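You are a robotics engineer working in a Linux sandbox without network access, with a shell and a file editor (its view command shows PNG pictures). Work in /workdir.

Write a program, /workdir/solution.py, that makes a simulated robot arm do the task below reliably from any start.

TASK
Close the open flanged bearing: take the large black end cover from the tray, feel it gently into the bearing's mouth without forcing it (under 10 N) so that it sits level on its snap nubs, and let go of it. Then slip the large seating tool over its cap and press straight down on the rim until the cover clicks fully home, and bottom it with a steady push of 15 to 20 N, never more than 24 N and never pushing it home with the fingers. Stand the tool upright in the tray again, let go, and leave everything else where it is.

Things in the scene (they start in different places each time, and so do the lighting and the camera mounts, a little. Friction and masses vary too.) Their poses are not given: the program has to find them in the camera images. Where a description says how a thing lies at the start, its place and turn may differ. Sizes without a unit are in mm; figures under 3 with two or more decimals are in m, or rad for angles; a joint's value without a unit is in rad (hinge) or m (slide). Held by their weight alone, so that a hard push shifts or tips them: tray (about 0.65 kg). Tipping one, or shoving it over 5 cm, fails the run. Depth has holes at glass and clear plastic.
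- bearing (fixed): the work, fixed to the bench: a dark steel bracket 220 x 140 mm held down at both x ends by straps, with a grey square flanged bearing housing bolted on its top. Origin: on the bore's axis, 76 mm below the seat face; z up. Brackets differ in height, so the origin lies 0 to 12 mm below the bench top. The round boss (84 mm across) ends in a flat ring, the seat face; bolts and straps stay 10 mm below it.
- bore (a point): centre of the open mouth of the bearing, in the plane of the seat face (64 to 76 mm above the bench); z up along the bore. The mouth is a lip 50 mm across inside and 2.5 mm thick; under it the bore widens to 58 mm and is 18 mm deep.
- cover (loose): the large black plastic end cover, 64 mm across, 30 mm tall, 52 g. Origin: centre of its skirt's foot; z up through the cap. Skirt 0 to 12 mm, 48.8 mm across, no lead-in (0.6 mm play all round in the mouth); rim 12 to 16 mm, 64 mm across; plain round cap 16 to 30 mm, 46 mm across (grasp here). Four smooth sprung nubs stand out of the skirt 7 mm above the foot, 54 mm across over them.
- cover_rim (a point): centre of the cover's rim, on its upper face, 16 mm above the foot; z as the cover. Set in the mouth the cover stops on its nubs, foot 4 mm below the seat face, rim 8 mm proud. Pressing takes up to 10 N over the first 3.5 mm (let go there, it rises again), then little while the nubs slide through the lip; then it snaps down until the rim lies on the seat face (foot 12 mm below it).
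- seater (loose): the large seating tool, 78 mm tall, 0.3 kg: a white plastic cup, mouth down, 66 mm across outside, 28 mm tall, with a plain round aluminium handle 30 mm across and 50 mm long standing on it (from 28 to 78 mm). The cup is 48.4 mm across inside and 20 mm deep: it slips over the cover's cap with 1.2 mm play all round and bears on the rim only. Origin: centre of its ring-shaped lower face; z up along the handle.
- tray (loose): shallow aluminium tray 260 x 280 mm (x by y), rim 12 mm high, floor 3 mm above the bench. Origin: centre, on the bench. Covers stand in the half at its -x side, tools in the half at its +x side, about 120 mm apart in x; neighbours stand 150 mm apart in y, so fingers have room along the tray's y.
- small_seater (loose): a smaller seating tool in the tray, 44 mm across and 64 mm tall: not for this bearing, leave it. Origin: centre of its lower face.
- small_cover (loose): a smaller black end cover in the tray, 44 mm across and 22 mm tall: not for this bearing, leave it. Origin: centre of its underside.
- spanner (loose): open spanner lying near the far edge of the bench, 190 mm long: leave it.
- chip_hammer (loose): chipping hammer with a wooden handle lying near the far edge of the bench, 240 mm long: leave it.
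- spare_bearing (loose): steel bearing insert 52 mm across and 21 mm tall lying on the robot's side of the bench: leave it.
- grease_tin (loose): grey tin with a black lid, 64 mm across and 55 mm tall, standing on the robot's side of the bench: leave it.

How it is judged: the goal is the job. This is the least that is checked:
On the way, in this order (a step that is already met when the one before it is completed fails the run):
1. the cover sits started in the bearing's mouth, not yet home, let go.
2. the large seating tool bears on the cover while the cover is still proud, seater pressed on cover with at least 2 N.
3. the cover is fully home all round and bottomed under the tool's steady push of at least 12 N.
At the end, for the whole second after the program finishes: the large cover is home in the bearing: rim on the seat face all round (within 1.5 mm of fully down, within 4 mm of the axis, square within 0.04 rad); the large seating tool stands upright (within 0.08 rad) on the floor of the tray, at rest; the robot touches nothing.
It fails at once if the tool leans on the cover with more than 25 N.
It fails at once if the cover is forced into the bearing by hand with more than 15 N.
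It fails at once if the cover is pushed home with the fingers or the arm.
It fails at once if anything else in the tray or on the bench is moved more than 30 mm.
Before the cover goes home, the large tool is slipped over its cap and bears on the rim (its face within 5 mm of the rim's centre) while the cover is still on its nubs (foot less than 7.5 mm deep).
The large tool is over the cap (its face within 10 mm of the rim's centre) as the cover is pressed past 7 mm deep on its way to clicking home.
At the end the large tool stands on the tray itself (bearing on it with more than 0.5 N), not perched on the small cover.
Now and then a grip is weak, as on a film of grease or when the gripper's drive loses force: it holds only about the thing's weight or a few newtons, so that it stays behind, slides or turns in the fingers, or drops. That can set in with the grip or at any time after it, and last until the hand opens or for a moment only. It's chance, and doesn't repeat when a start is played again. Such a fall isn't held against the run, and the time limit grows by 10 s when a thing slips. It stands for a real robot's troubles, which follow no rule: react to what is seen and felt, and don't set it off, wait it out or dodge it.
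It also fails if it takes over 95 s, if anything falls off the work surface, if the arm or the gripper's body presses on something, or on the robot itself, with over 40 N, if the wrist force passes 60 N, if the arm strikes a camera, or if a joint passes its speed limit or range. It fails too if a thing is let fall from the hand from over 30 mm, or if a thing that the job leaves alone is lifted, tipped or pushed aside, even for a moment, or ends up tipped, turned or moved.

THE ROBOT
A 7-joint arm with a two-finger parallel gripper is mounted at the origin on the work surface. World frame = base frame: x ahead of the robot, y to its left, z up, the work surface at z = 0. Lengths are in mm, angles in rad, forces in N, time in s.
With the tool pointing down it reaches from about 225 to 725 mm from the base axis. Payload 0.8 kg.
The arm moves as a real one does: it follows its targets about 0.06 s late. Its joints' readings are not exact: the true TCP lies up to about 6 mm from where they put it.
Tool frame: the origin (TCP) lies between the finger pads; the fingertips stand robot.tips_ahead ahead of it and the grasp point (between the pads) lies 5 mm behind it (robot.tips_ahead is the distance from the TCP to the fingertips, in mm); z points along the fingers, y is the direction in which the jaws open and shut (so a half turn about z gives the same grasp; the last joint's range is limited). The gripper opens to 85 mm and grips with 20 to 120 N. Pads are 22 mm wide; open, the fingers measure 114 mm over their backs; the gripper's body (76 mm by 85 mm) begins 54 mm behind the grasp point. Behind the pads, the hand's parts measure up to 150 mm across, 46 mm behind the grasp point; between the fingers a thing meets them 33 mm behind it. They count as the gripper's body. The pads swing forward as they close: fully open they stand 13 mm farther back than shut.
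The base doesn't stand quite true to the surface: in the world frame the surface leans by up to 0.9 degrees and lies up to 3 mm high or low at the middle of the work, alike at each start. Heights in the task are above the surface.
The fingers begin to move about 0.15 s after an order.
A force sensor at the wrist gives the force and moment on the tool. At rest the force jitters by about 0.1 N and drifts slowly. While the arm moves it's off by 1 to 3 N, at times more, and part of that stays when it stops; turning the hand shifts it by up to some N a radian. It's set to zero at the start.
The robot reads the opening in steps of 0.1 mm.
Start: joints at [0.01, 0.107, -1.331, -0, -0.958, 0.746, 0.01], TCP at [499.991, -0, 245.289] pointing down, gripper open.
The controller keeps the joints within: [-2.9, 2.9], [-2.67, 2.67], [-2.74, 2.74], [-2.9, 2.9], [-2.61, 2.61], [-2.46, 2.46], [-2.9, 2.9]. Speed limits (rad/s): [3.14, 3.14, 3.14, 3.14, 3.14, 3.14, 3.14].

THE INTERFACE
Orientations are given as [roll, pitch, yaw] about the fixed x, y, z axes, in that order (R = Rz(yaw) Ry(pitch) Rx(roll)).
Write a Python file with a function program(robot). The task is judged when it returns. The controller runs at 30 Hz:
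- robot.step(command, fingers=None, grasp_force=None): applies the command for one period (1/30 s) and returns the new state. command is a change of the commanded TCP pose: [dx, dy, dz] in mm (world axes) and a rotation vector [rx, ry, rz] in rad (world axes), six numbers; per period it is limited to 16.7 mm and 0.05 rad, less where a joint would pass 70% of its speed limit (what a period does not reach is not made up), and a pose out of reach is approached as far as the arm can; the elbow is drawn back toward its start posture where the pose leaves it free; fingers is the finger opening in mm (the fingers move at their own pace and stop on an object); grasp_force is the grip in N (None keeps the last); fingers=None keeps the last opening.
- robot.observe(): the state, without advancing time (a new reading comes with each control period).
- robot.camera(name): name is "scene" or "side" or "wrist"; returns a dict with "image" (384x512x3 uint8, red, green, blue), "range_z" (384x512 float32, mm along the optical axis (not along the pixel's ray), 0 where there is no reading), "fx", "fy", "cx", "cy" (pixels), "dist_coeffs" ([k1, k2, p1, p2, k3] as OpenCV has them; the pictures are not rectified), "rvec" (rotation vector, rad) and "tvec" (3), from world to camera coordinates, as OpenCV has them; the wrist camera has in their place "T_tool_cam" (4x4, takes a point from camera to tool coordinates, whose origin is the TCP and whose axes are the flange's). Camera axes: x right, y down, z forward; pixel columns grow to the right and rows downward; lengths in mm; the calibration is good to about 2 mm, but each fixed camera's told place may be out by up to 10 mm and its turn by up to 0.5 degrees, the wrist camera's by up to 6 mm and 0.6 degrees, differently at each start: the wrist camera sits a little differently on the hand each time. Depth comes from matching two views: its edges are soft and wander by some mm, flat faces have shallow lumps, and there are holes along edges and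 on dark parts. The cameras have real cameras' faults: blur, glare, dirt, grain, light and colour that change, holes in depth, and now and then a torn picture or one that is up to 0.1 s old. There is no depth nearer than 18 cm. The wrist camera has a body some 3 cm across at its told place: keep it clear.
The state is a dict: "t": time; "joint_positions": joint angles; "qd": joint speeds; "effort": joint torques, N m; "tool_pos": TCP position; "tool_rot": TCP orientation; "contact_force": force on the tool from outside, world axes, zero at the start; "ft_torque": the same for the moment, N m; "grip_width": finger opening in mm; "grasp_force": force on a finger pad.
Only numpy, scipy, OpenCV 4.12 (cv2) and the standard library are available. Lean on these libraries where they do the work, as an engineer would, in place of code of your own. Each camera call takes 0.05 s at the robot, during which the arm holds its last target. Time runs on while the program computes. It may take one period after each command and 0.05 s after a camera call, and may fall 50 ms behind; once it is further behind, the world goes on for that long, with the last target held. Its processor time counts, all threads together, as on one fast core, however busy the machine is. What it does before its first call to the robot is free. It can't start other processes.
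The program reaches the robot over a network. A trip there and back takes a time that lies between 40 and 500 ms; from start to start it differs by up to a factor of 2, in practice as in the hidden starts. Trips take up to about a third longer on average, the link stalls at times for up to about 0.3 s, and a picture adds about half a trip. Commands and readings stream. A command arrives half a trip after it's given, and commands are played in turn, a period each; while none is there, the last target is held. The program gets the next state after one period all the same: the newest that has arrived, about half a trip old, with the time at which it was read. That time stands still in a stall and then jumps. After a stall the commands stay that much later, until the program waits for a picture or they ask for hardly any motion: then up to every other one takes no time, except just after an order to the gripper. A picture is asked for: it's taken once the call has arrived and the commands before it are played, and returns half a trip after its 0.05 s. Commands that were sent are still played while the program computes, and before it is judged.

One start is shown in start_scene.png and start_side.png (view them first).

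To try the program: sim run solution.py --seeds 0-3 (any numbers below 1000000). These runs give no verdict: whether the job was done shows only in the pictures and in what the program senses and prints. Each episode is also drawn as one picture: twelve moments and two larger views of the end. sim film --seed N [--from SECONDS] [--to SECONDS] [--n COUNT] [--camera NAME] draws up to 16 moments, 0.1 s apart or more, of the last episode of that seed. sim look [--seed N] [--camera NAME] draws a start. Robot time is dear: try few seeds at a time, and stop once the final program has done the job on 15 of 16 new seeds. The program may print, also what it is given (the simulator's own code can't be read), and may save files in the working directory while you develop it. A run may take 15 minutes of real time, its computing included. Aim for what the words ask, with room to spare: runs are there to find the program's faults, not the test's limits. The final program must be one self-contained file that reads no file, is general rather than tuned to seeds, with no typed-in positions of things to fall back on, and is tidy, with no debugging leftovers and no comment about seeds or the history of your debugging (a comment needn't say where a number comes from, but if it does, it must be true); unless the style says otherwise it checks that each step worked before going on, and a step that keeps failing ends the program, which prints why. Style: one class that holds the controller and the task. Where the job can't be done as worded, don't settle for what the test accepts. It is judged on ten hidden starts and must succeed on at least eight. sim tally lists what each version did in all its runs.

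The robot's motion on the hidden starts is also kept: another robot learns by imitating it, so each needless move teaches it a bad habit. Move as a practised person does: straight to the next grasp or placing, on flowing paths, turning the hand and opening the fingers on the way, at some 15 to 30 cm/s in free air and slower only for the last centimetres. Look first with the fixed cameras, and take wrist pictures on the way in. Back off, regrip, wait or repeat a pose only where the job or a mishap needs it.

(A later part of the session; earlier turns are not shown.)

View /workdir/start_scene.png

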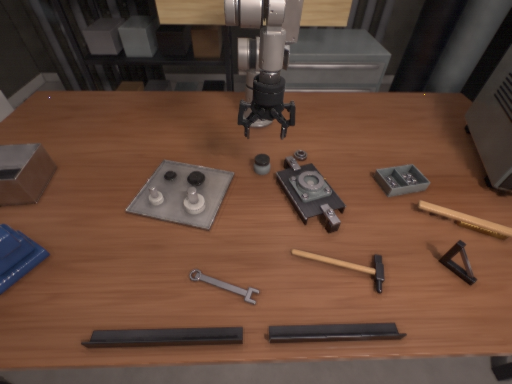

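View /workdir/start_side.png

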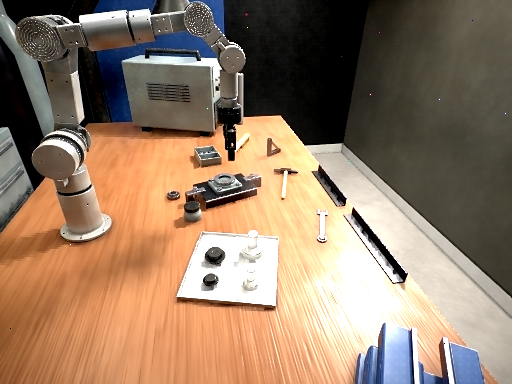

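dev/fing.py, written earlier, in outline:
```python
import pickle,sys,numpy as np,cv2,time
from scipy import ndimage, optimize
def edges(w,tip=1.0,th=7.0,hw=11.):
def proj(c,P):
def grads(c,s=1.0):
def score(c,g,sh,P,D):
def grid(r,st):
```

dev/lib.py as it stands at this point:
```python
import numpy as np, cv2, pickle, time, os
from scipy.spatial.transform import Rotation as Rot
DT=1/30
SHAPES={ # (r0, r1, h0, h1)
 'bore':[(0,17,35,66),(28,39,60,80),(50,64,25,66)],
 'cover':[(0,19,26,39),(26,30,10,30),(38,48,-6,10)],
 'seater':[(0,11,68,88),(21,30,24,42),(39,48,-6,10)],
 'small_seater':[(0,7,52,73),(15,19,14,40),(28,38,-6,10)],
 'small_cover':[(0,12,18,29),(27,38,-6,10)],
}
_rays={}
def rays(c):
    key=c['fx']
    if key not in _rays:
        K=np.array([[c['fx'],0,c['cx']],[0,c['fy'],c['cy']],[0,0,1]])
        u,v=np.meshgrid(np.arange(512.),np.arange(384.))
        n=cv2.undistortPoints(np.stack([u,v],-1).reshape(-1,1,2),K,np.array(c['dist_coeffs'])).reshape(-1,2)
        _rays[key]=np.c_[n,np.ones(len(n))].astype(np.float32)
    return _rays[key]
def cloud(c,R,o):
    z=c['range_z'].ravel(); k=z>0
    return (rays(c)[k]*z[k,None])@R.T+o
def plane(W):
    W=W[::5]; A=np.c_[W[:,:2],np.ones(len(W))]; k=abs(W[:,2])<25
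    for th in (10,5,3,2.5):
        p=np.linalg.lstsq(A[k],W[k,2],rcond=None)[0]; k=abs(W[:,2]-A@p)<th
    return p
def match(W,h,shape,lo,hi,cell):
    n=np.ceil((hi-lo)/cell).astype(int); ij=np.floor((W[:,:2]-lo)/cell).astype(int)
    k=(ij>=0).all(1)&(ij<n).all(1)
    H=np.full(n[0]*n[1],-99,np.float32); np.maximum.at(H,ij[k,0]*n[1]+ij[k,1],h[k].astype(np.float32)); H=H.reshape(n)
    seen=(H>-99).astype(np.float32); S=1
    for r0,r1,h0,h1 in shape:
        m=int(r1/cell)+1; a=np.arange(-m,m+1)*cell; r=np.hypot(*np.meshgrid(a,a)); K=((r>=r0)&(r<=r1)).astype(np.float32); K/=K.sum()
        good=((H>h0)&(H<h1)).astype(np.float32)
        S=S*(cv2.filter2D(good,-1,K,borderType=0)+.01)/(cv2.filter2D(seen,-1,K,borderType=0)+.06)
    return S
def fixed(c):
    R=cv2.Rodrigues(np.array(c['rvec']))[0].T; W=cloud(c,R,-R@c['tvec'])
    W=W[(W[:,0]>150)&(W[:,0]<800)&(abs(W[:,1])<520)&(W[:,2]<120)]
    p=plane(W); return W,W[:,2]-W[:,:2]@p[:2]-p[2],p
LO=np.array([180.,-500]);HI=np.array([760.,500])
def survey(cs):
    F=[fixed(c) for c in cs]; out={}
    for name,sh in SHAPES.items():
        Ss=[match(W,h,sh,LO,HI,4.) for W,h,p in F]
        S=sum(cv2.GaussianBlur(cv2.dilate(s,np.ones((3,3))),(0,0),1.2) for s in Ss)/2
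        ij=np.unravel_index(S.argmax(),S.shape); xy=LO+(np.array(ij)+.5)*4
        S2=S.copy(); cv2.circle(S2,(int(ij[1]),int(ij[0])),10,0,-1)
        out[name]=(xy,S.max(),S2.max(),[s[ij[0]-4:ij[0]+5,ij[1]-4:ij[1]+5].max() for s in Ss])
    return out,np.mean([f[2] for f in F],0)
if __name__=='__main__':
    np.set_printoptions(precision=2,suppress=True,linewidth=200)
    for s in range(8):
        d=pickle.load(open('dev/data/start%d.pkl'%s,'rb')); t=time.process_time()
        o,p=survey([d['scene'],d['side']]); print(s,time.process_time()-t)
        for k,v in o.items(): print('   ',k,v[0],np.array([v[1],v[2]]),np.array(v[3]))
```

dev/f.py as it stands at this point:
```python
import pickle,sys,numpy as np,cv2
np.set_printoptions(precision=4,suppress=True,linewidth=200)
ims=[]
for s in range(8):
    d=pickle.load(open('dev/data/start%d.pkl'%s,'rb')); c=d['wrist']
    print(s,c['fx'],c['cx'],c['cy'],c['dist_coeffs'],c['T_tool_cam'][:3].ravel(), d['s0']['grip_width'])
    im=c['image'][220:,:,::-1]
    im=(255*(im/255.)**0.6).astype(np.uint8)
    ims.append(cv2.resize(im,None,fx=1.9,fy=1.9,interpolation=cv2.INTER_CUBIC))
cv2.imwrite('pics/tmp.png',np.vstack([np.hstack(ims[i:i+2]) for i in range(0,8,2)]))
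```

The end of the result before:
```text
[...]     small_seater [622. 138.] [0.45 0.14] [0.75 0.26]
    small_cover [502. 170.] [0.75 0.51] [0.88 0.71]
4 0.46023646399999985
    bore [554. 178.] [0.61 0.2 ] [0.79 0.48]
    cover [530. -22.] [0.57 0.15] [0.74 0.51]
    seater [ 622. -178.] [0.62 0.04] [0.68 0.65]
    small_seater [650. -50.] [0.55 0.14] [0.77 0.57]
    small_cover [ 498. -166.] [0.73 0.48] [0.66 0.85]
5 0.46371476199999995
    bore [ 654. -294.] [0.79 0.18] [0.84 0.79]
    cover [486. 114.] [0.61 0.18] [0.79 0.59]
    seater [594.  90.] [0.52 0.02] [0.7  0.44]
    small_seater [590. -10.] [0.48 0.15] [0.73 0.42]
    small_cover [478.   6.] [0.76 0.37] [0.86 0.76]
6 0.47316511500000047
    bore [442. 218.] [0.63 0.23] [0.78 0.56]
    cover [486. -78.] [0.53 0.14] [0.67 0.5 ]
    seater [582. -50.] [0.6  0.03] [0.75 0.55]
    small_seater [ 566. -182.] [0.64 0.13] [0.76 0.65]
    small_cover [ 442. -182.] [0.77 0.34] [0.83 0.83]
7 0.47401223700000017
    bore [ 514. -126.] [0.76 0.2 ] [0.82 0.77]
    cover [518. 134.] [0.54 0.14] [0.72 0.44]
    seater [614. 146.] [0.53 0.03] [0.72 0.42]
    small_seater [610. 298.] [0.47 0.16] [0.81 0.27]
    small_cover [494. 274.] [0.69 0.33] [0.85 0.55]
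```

```bash
cd /workdir; cat > dev/exp1_body.py <<'EOF'

cv2.setNumThreads(1)
def pad_edges(w,tip=1.0,th=7.5,hw=10.5):
    E=[]
    for s in (-1,1):
        y=s*w/2; yo=s*(w/2+th)
        E+=[((hw,y+s*1.5,tip),(hw,yo-s*1,tip),10),((hw-4,y,tip),(-hw+4,y,tip),12),((-hw,y,tip-4),(-hw,y,tip-26),12),((hw,yo,tip-2),(hw,yo,tip-10),6)]
    P=[];D=[]
    for a,b,n in E:
        a=np.array(a);b=np.array(b); P.append(np.linspace(a,b,n)); D.append(np.tile((b-a)/np.linalg.norm(b-a),(n,1)))
    return np.vstack(P),np.vstack(D)
class X:
    def __init__(s,r):
        s.r=r; s.p=np.array([499.991,0,245.289]); s.yaw=0.; s.log=[]; s.pics=[]; s.st=r.observe(); s.sh=np.zeros(3); s.tag=''
    def step(s,p,yaw=None,f=None,g=None):
        yaw=s.yaw if yaw is None else yaw
        s.st=s.r.step([*(p-s.p),0,0,yaw-s.yaw],f,g); s.p=np.array(p,float); s.yaw=yaw
        s.log.append(dict(s.st,cmd=s.p.copy(),tag=s.tag))
    def hold(s,T,f=None,g=None):
        for i in range(int(T*30)): s.step(s.p,None,f,g)
    def go(s,pts,v=250,yaw=None,f=None):
        path=[s.p]
        for q in pts:
            n=max(1,int(np.ceil(np.linalg.norm(np.array(q)-path[-1])/v*30))); path+=list(np.linspace(path[-1],q,n+1)[1:])
        path=np.array(path); Y=np.linspace(s.yaw,s.yaw if yaw is None else yaw,len(path)); path=np.c_[path,Y]
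        k=np.convolve(np.ones(7)/7,np.ones(5)/5); m=len(k)-1
        pad=np.vstack([[path[0]]*m,path,[path[-1]]*m]); sm=np.stack([np.convolve(pad[:,i],k,'valid') for i in range(4)],1)
        for q in sm[1:]: s.step(q[:3],q[3],f)
    def pic(s,name,wait=.3):
        s.hold(wait); t0=s.r.observe(); c=s.r.camera('wrist'); s.st=s.r.observe(); c['st']=s.st; c['st0']=t0; c['name']=name; c['cmd']=s.p.copy(); s.pics.append(c)
        Rt=Rot.from_euler('xyz',s.st['tool_rot']).as_matrix(); T=c['T_tool_cam']
        c['R']=Rt@T[:3,:3]; c['o']=s.st['tool_pos']+Rt@(T[:3,3]+s.sh); return c
    def find(s,c,name,xy,top,r0,r1):
        W=cloud(c,c['R'],c['o']); h=W[:,2]-W[:,:2]@s.pl[:2]-s.pl[2]
        k=(abs(W[:,:2]-xy)<100).all(1); W=W[k];h=h[k]
        S=match(W,h,SHAPES[name],xy-100,xy+100,1.5); S=cv2.GaussianBlur(S,(0,0),2); ij=np.unravel_index(S.argmax(),S.shape); q=xy-100+(np.array(ij)+.5)*1.5
        r=np.linalg.norm(W[:,:2]-q,axis=1); z=np.median(W[(r>r0)&(r<r1),2])
        k=(r<r1+8)&(abs(W[:,2]-z)<3)
        print(c['name'],name,q,z,S.max()); return np.r_[q,z]
    def touch(s,v,fmax,zmin):
        f0=np.mean([l['contact_force'][2] for l in s.log[-8:]])
        while s.p[2]>zmin and s.st['contact_force'][2]-f0<fmax: s.step(s.p-[0,0,v/30])
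def program(robot):
    s=X(robot)
    try: run(s,robot)
    finally: pickle.dump(dict(log=s.log,pics=s.pics),open('/workdir/dev/data/exp.pkl','wb'))
def run(s,robot):
    np.set_printoptions(precision=2,suppress=True)
    o,s.pl=survey([robot.camera('scene'),robot.camera('side')])
    s.sh=np.array(SH)
    cov=o['cover'][0]; bore=o['bore'][0]
    s.tag='toCover'; s.go([[*cov,140]]); c=s.pic('cover140'); q=s.find(c,'cover',cov,30,0,17); s.pl[2]=q[2]-33-q[:2]@s.pl[:2]
    s.go([[*q[:2],q[2]+60]]); c=s.pic('cover60'); q=s.find(c,'cover',cov,30,0,17)
    s.tag='down'; s.go([[*q[:2],q[2]+1]],v=100,f=66); s.pic('cover0')
    s.tag='close'; s.hold(1,f=30,g=40); print(s.st['grip_width']); s.pic('gripped',0); zc=s.p[2]
    s.tag='lift'; s.go([s.p+[0,0,40]]); s.pic('lifted')
    s.tag='carry'; s.go([[*s.p[:2],170],[*bore,170]]); c=s.pic('bore170'); b=s.find(c,'bore',bore,70,29,38)
    for hh in (60,30,12):
        s.go([[*b[:2],b[2]+31+hh]],v=100); c=s.pic('bore+%d'%hh)
    s.tag='touch'; s.go([[b[0]+3,b[1],b[2]+31+6]],v=100); s.hold(.4); s.touch(5,3,b[2]+22); s.tag='hold'; s.hold(1.5); s.pic('touch',0)
    s.tag='slide'
    for i in range(60): s.step(s.p+[-.1,0,0])
    s.hold(.5)
    s.tag='up'; s.go([s.p+[0,0,10]],v=50); s.hold(.5)
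EOF
python3 - <<'EOF'
lib=open('dev/lib.py').read().split("if __name__")[0]
open('dev/exp1.py','w').write(lib+'SH=[2.8,-3.2,3.0]\n'+open('dev/exp1_body.py').read())
EOF
sim run dev/exp1.py --seeds 0-0; cp dev/data/exp.pkl dev/data/exp1.pkl
cat > dev/sheet.py <<'EOF'
import pickle,sys,numpy as np,cv2
d=pickle.load(open(sys.argv[1],'rb')); ims=[]
for c in d['pics']:
    im=c['image'][...,::-1].copy(); cv2.putText(im,c['name'],(5,20),0,.7,(0,0,255),2); ims.append(im)
while len(ims)%4: ims.append(ims[0]*0)
cv2.imwrite('pics/tmp.png',np.vstack([np.hstack(ims[i:i+4]) for i in range(0,len(ims),4)]))
EOF
python3 dev/sheet.py dev/data/exp1.pkl
```

View /workdir/pics/tmp.png

```text
seed 0: ran (20.55 s, 0.07 s of it while the program computed)
  peaks (forces smoothed over 0.04 s; joint_speed as a share of its limit): {'wrist_N': 8.48, 'joint_speed': 0.19}
  printed:
    cover140 cover [455.75 -65.75] 37.46358735868384 0.7304503
    cover60 cover [455.75 -65.75] 36.98259132948499 0.7134195
    44.145
    bore170 bore [506.25 260.75] 71.38320316758222 0.7344231
seed 0 drawn, picture: /workdir/pics/film_9_0.png
1 run
```

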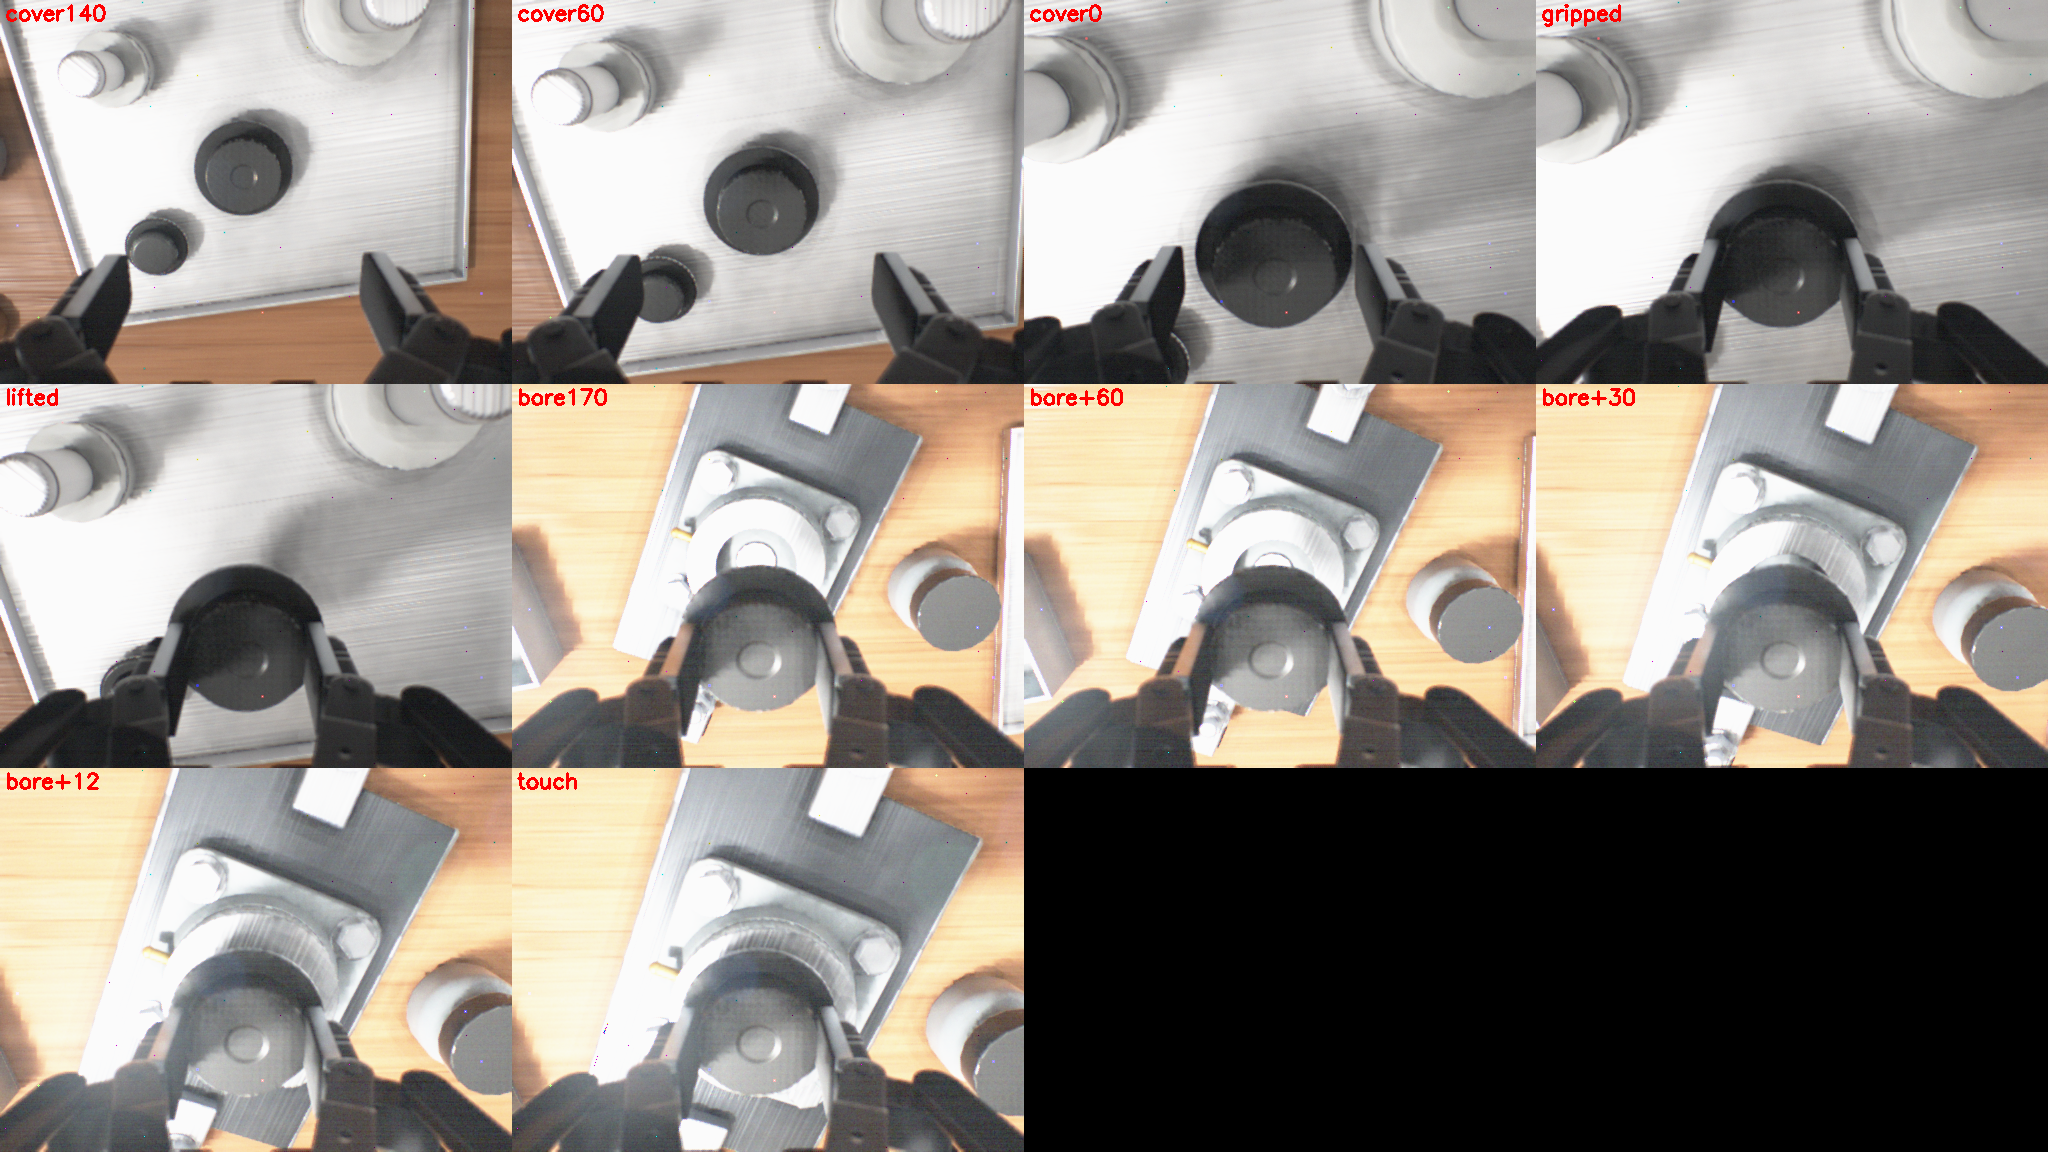

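```bash
cd /workdir; cat > dev/plot.py <<'EOF'
import numpy as np,cv2
def plot(series,t,path='pics/tmp2.png',W=1800,H=230,marks=()):
    out=[]
    cols=[(200,0,0),(0,140,0),(0,0,220),(0,150,200),(150,0,150)]
    for name,Y in series:
        Y=np.array(Y,float).reshape(len(t),-1); im=np.full((H,W,3),255,np.uint8); lo,hi=Y.min(),Y.max(); hi=max(hi,lo+1e-6)
        X=60+(t-t[0])/(t[-1]-t[0])*(W-70)
        st=10**np.floor(np.log10((hi-lo)/2.5)); st*= 5 if (hi-lo)/st>20 else 2 if (hi-lo)/st>9 else 1
        f=lambda y:H-15-(y-lo)/(hi-lo)*(H-30)
        for g in np.arange(np.ceil(lo/st)*st,hi,st): cv2.line(im,(60,int(f(g))),(W,int(f(g))),(220,)*3); cv2.putText(im,'%.4g'%round(g,5),(0,int(f(g))+4),0,.4,(0,0,0))
        ts=1 if t[-1]-t[0]>6 else .25
        for g in np.arange(np.ceil(t[0]),t[-1],ts): x=int(np.interp(g,t,X)); cv2.line(im,(x,0),(x,H),(230,)*3); cv2.putText(im,'%g'%g,(x,H-2),0,.4,(0,0,0))
        for tm,lab in marks:
            if t[0]<=tm<=t[-1]: x=int(np.interp(tm,t,X)); cv2.line(im,(x,0),(x,H),(150,150,255)); cv2.putText(im,lab,(x+2,26),0,.4,(0,0,200))
        for i in range(Y.shape[1]): cv2.polylines(im,[np.c_[X,f(Y[:,i])].astype(np.int32)],False,cols[i],1,cv2.LINE_AA)
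        cv2.putText(im,name,(70,12),0,.5,(0,0,0)); out.append(im)
    cv2.imwrite(path,np.vstack(out))
if __name__=='__main__':
    import sys,pickle
    d=pickle.load(open(sys.argv[1],'rb')); L=d['log']
    if len(sys.argv)>2: L=[l for l in L if float(sys.argv[2])<=l['t']<=float(sys.argv[3])]
    g=lambda k:np.array([l[k] for l in L]); t=g('t'); P=g('tool_pos');C=g('cmd')
    marks=[(b['t'],b['tag']) for a,b in zip(L,L[1:]) if a['tag']!=b['tag']]
    plot([('z pos,cmd',np.c_[P[:,2],C[:,2]]),('xy-last',np.c_[P[:,:2]-C[-1,:2],C[:,:2]-C[-1,:2]]),('pos-cmd (clipped)',np.clip(P-C,-3,3)),('force',g('contact_force')),('torque',g('ft_torque')),('grip',np.c_[g('grip_width'),g('grasp_force')])],t,marks=marks)
EOF
python3 dev/plot.py dev/data/exp1.pkl; cp pics/tmp2.png pics/tmp3.png; python3 dev/plot.py dev/data/exp1.pkl 11.5 20
cat > dev/d.py <<'EOF'
import pickle,sys,numpy as np,cv2
sys.path.insert(0,'dev'); from lib import *
d=pickle.load(open('dev/data/exp1.pkl','rb')); ims=[]
for c in d['pics']:
    if c['name'] in('cover140','cover60','bore170','bore+60'):
        W=((rays(c)*c['range_z'].reshape(-1,1))@c['R'].T+c['o']).reshape(384,512,3); z0=37 if 'cover' in c['name'] else 71.4
        zi=cv2.applyColorMap(np.clip((W[...,2]-z0+20)/24*255,0,255).astype(np.uint8),cv2.COLORMAP_TURBO); zi[c['range_z']==0]=0
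        sl=np.s_[90:270,150:330]
        ims.append(cv2.resize(np.vstack([c['image'][...,::-1][sl],zi[sl]]),None,fx=2.7,fy=2.7,interpolation=cv2.INTER_CUBIC))
    print(c['name'],c['st0']['t'],c['st']['t'],c['st']['tool_pos']-c['cmd'],c['st']['tool_rot'])
cv2.imwrite('pics/tmp.png',np.hstack(ims))
EOF
python3 dev/d.py
```

View /workdir/pics/tmp.png

View /workdir/pics/tmp3.png

View /workdir/pics/tmp2.png

```text
cover140 1.525 1.6833 [-0.61806861  0.27180417 -0.7559847 ] [-3.14088348e+00  1.20973420e-03 -7.43037814e-05]
cover60 2.5167 2.6667 [-0.16269317 -0.01984986 -0.49492124] [3.14147045e+00 6.82959885e-04 1.60565874e-04]
cover0 3.9 4.0583 [ 0.02724962 -0.04294165 -0.2260657 ] [3.14134697e+00 1.46751545e-04 2.69702733e-04]
gripped 5.0583 5.2083 [ 0.51483063 -0.13144831  0.23798146] [ 3.14123922e+00 -1.29136597e-03  2.98536873e-05]
lifted 6.0 6.1583 [-0.09062882  0.23102488  0.42501794] [-3.14110871e+00  8.00030463e-05 -3.10539667e-05]
bore170 8.525 8.6667 [-0.35924841 -0.35222112 -0.23632047] [ 3.14056842e+00  1.24551229e-03 -1.12855340e-04]
bore+60 9.4 9.55 [ 0.38829226 -0.17012606  0.1442846 ] [ 3.14154133e+00 -5.80609586e-04 -3.25519148e-04]
bore+30 10.475 10.6333 [ 0.09419612  0.10488994 -0.2184862 ] [-3.14154181e+00 -4.01004683e-05  6.58877467e-05]
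bore+12 11.4667 11.625 [-0.12588875 -0.06017994 -0.49156592] [3.14132838e+00 4.46776921e-04 1.79202058e-05]
touch 15.5 15.6417 [0.71234134 0.34550949 1.47817339] [-3.14051304e+00 -2.18176800e-03  2.57808626e-04]
```

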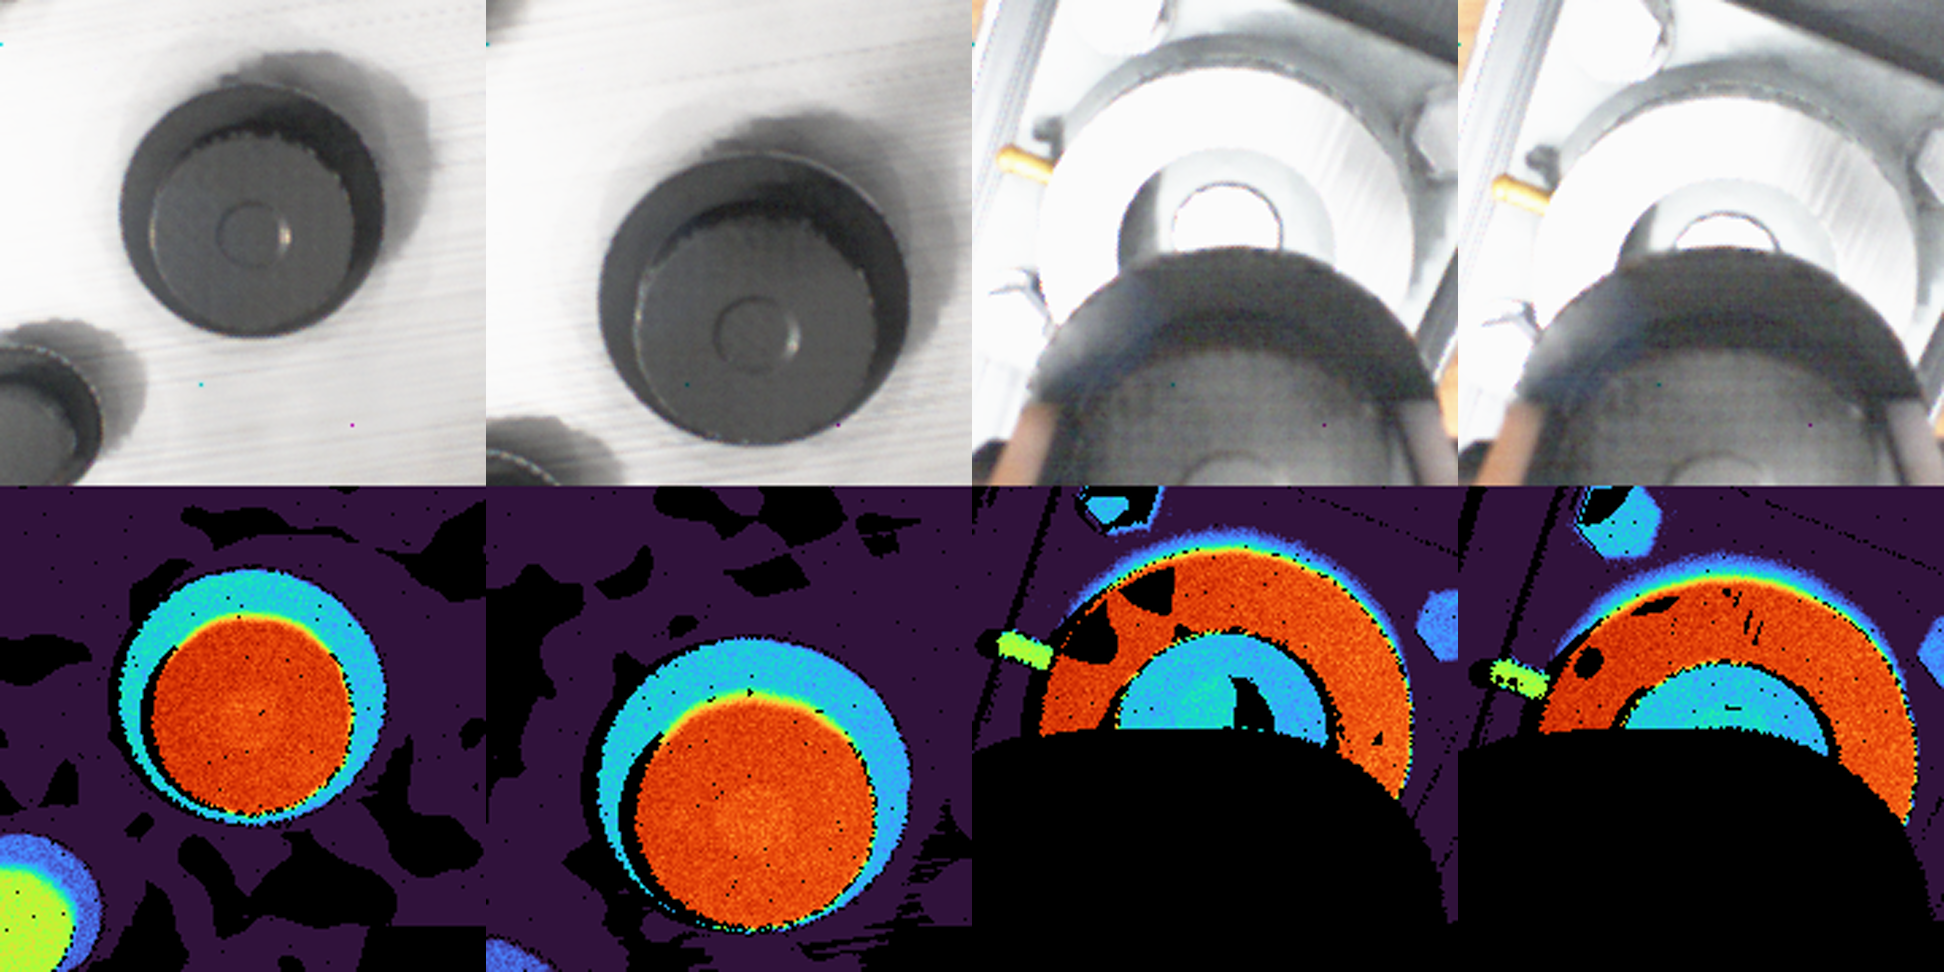

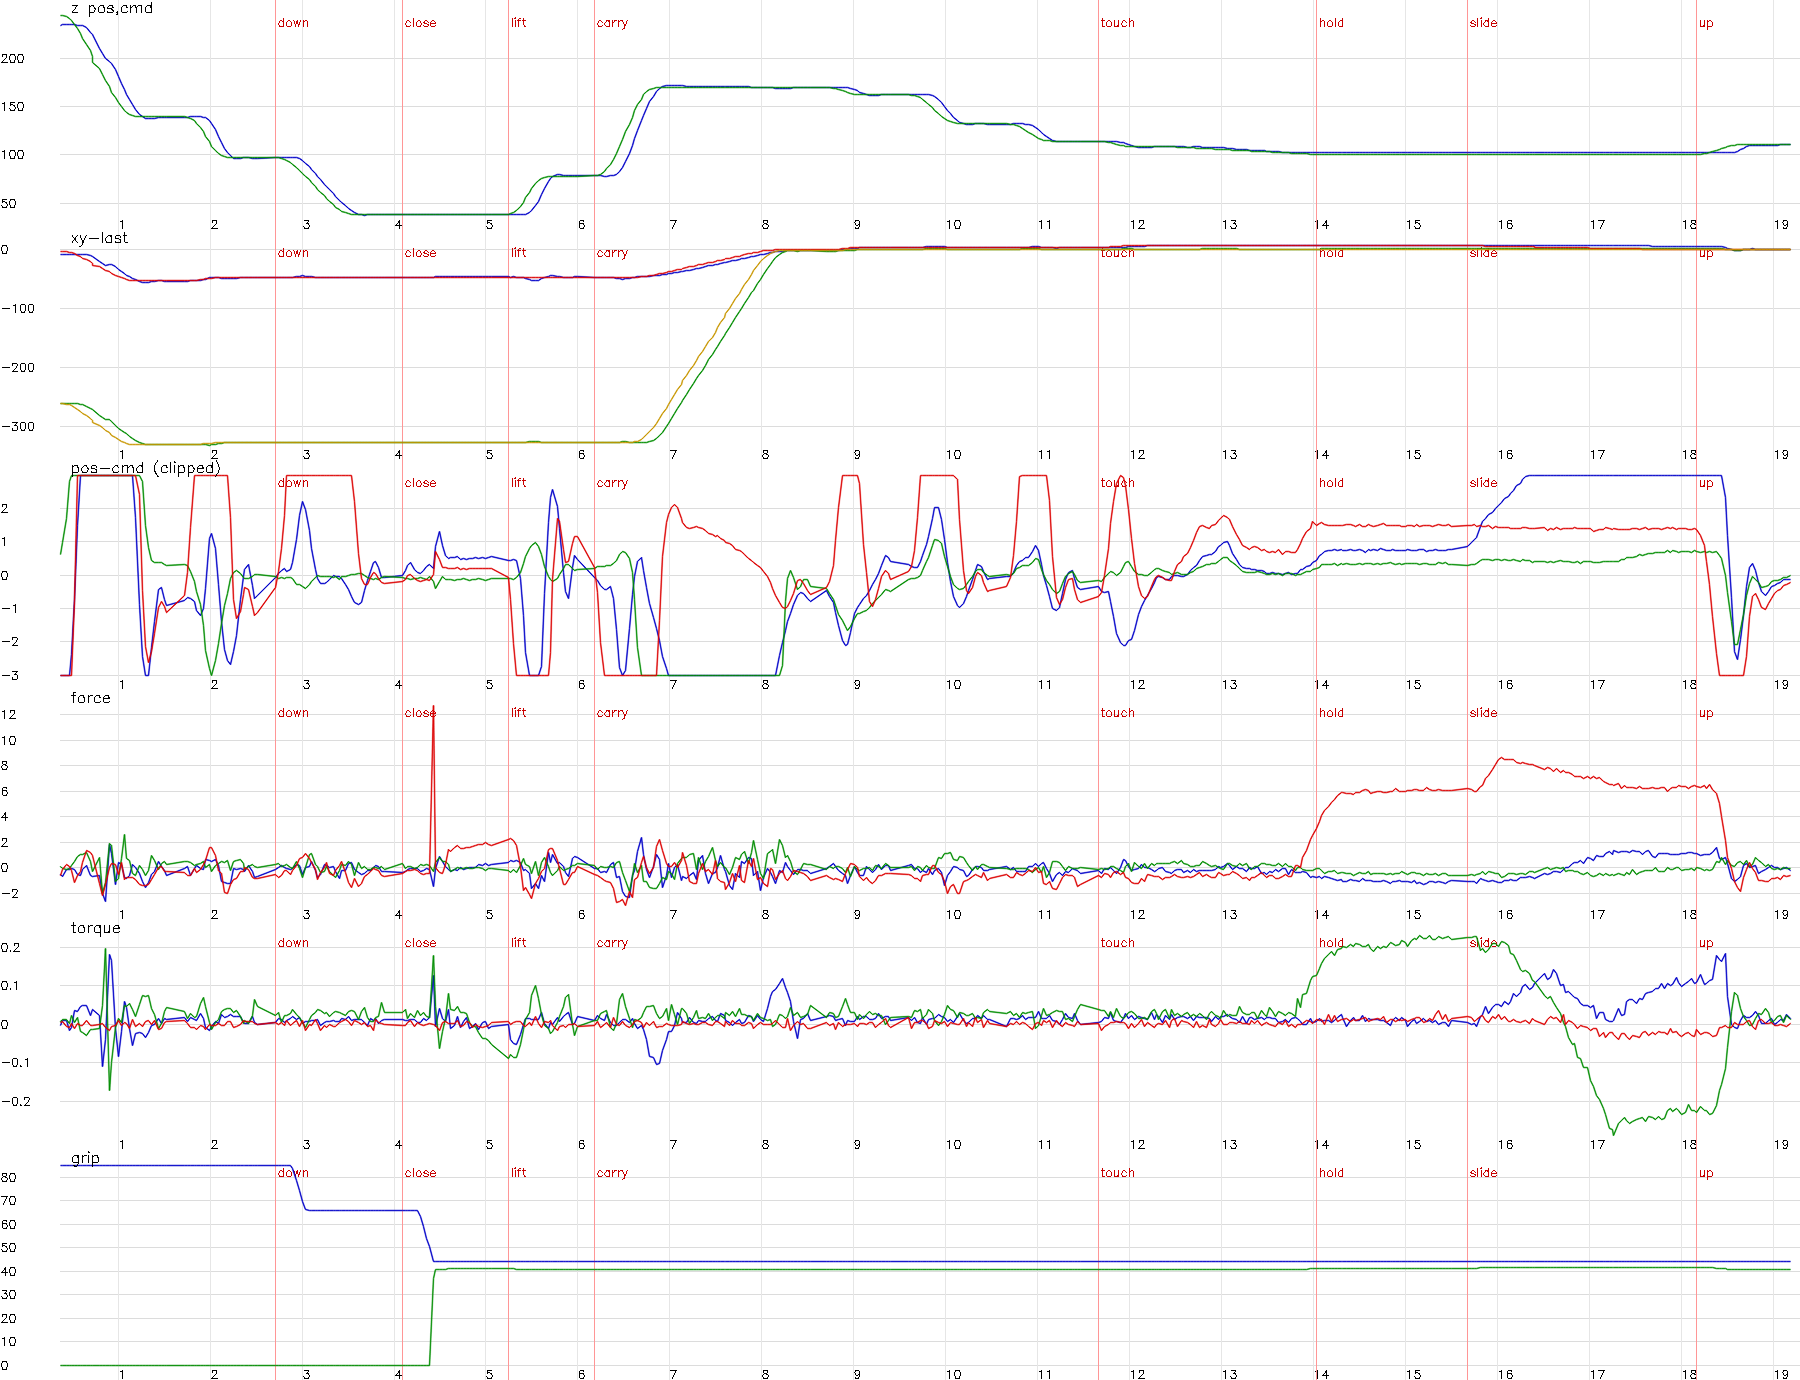

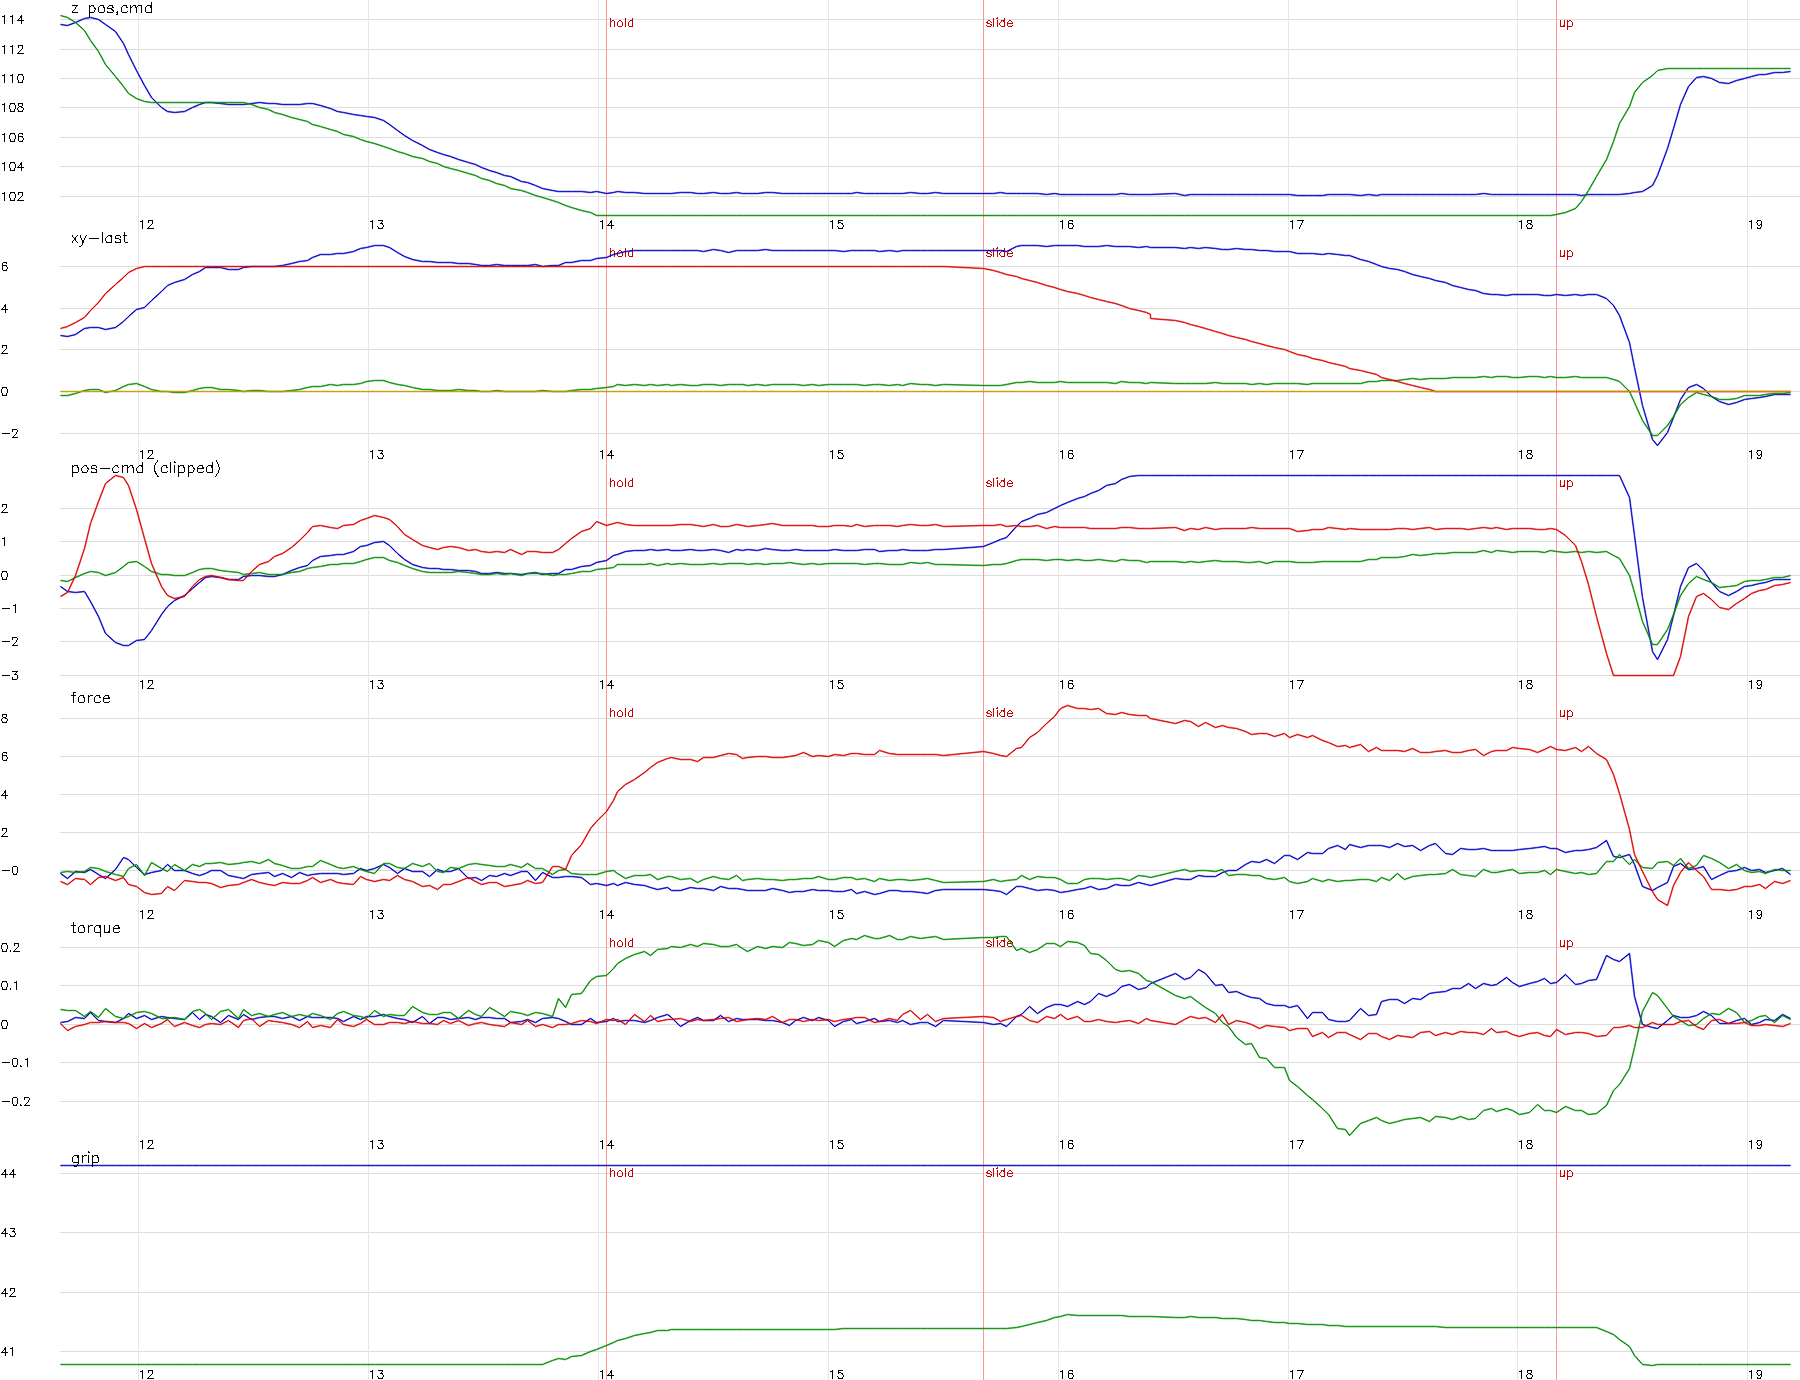

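```bash
cd /workdir; cat > dev/kin.py <<'EOF'
import pickle,numpy as np
np.set_printoptions(precision=3,suppress=True,linewidth=200)
L=pickle.load(open('dev/data/exp1.pkl','rb'))['log']
Q=np.array([l['joint_positions'] for l in L]);P=np.array([l['tool_pos'] for l in L])
for i in range(0,len(L),30): print(Q[i],P[i],L[i]['effort'])
a1=Q[:,1];a2=a1-Q[:,2];a3=a2-Q[:,4];a4=a3+Q[:,5]
r=np.hypot(P[:,0],P[:,1]);z=P[:,2]
A=np.vstack([np.stack([np.sin(a1),np.sin(a2),np.sin(a3),0*r],1),np.stack([np.cos(a1),np.cos(a2),np.cos(a3),0*r+1],1)])
x,res,_,_=np.linalg.lstsq(A,np.r_[r,z],rcond=None);print(x,np.std(A@x-np.r_[r,z]))
EOF
python3 dev/kin.py
cat > dev/fing2.py <<'EOF'
import sys; sys.path.insert(0,'dev')
from fing import *
C=[pickle.load(open('dev/data/start%d.pkl'%s,'rb'))['wrist'] for s in range(8)]+pickle.load(open('dev/data/exp1.pkl','rb'))['pics'][:2]
Gs=[grads(c) for c in C]
def edges2(w,hw,th,splay,tip=1.):
    P,D=edges(w,tip,th,hw); P[:,1]+=np.sign(P[:,1])*splay*(tip-P[:,2]); return P,D
B=[fit(c,g,*edges(85.3,1,7.5,10.5))[0] for c,g in zip(C,Gs)]
res=[]
for hw in (9.5,10,10.5,11):
  for th in (7,7.5,8,8.5):
    for sp in (-.02,0,.02,.04):
      P,D=edges2(85.3,hw,th,sp); bs=[];ss=[]
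      for c,g,b in zip(C,Gs,B):
        G=b+grid(2,.4); sc=score(c,g,G,P,D); bs.append(G[sc.argmax()]); ss.append(sc.max())
      res.append((np.mean(ss),hw,th,sp,np.array(bs)))
res.sort(key=lambda r:-r[0])
for r in res[:8]: print(r[:4],r[4].mean(0))
print(res[0][4])
EOF
python3 dev/fing2.py
```

```text
[ 0.01   0.116 -1.343  0.001 -0.961  0.746  0.01 ] [494.331   0.51  234.543] [ -0.233 -25.576  21.34   -0.762   1.677   0.152  -0.022]
[-0.143  0.022 -1.655  0.    -0.939  0.533 -0.142] [447.828 -69.552 137.692] [ -0.428 -25.853  20.061  -1.103   1.977  -0.289  -0.048]
[-0.132  0.076 -1.699 -0.    -0.891  0.478 -0.132] [455.147 -65.737  96.347] [  1.02  -27.319  20.183  -1.103   1.711  -0.183   0.024]
[-0.132  0.152 -1.762 -0.    -0.827  0.402 -0.132] [455.279 -65.772  37.683] [  0.758 -23.416  17.753  -0.583   1.67   -0.408   0.063]
[-0.132  0.151 -1.762 -0.    -0.825  0.403 -0.132] [456.242 -65.911  38.184] [  0.461 -26.692  16.153  -0.032   1.101   0.47    0.049]
[-0.132  0.094 -1.722  0.    -0.867  0.456 -0.132] [456.341 -65.601  79.132] [  0.273 -20.507  20.915  -0.754   1.044   0.236   0.081]
[ 0.014  0.024 -1.578 -0.    -0.947  0.593  0.014] [464.725   1.34  171.7  ] [  1.895 -18.487  25.247  -0.795   2.27    0.418   0.112]
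[ 0.458  0.293 -1.3    0.    -0.852  0.699  0.456] [498.079 240.172 169.604] [ -1.245 -30.797  24.112  -0.709   1.999   0.573   0.054]
[ 0.484  0.345 -1.257 -0.    -0.831  0.71   0.484] [506.307 260.08  161.971] [  1.121 -31.589  24.881  -0.283   2.385  -0.377   0.049]
[ 0.484  0.365 -1.3    0.    -0.812  0.665  0.484] [506.352 260.812 132.151] [  1.18  -32.962  20.068  -0.135   2.129  -0.366   0.043]
[ 0.485  0.379 -1.324  0.    -0.801  0.639  0.484] [505.998 260.673 113.812] [  0.863 -33.819  22.002  -0.134   1.644  -0.308  -0.013]
[ 0.482  0.392 -1.32   0.    -0.795  0.633  0.482] [509.544 260.941 108.319] [ -1.438 -30.752  22.475  -0.149   2.369  -0.392  -0.049]
[ 0.482  0.397 -1.327 -0.    -0.792  0.626  0.482] [509.314 260.781 102.741] [ -1.427 -31.144  18.691  -0.148   2.177  -0.357  -0.018]
[ 0.482  0.397 -1.328 -0.    -0.791  0.624  0.482] [510.043 261.069 102.217] [ -1.393 -27.678  16.293  -0.084   1.973  -0.711   0.042]
[ 0.482  0.397 -1.328 -0.    -0.79   0.622  0.482] [510.248 261.218 102.183] [ -0.634 -30.534  15.845  -0.088   1.549  -0.648  -0.003]
[ 0.482  0.391 -1.335 -0.    -0.789  0.616  0.484] [509.995 261.141 102.106] [  1.698 -32.561  14.985  -0.058   0.242  -0.197   0.03 ]
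[ 0.485  0.384 -1.345 -0.001 -0.791  0.611  0.487] [507.89  261.434 102.123] [  1.701 -32.475  15.023  -0.158   0.032  -0.035   0.078]
[ 0.487  0.375 -1.337  0.    -0.804  0.627  0.487] [502.76  260.387 109.751] [  1.344 -36.648  24.195  -0.145   1.      0.457   0.054]
[305.493 393.932 111.766 -28.661] 1.0871065891627048
(np.float64(1.0608637366893763), 10, 8, 0) [ 0.7 -1.8  1.4]
(np.float64(1.0602565936646189), 10, 8.5, 0) [ 0.74 -1.76  1.36]
(np.float64(1.0601029215906823), 9.5, 8.5, -0.02) [ 0.34 -1.76  1.24]
(np.float64(1.0552686495497858), 9.5, 8, -0.02) [ 0.3  -1.8   1.28]
(np.float64(1.0536320228916005), 10, 8.5, 0.02) [ 1.1  -1.8   0.96]
(np.float64(1.053283900443885), 10, 8, -0.02) [ 0.34 -1.76  1.8 ]
(np.float64(1.0529706632153448), 10.5, 8, 0.02) [ 1.14 -1.76  1.4 ]
(np.float64(1.0519276386173), 10, 8, 0.02) [ 0.82 -1.8   1.24]
[[ 2.8 -3.2  2.2]
 [ 1.8  2.4  1.8]
 [ 4.  -2.  -0.8]
 [-1.2 -1.6  3.8]
 [-1.4 -1.6 -3.8]
 [-4.8 -2.8 -2. ]
 [-0.4 -3.2  5. ]
 [ 0.2  0.4  1.8]
 [ 3.  -3.2  3. ]
 [ 3.  -3.2  3. ]]
```

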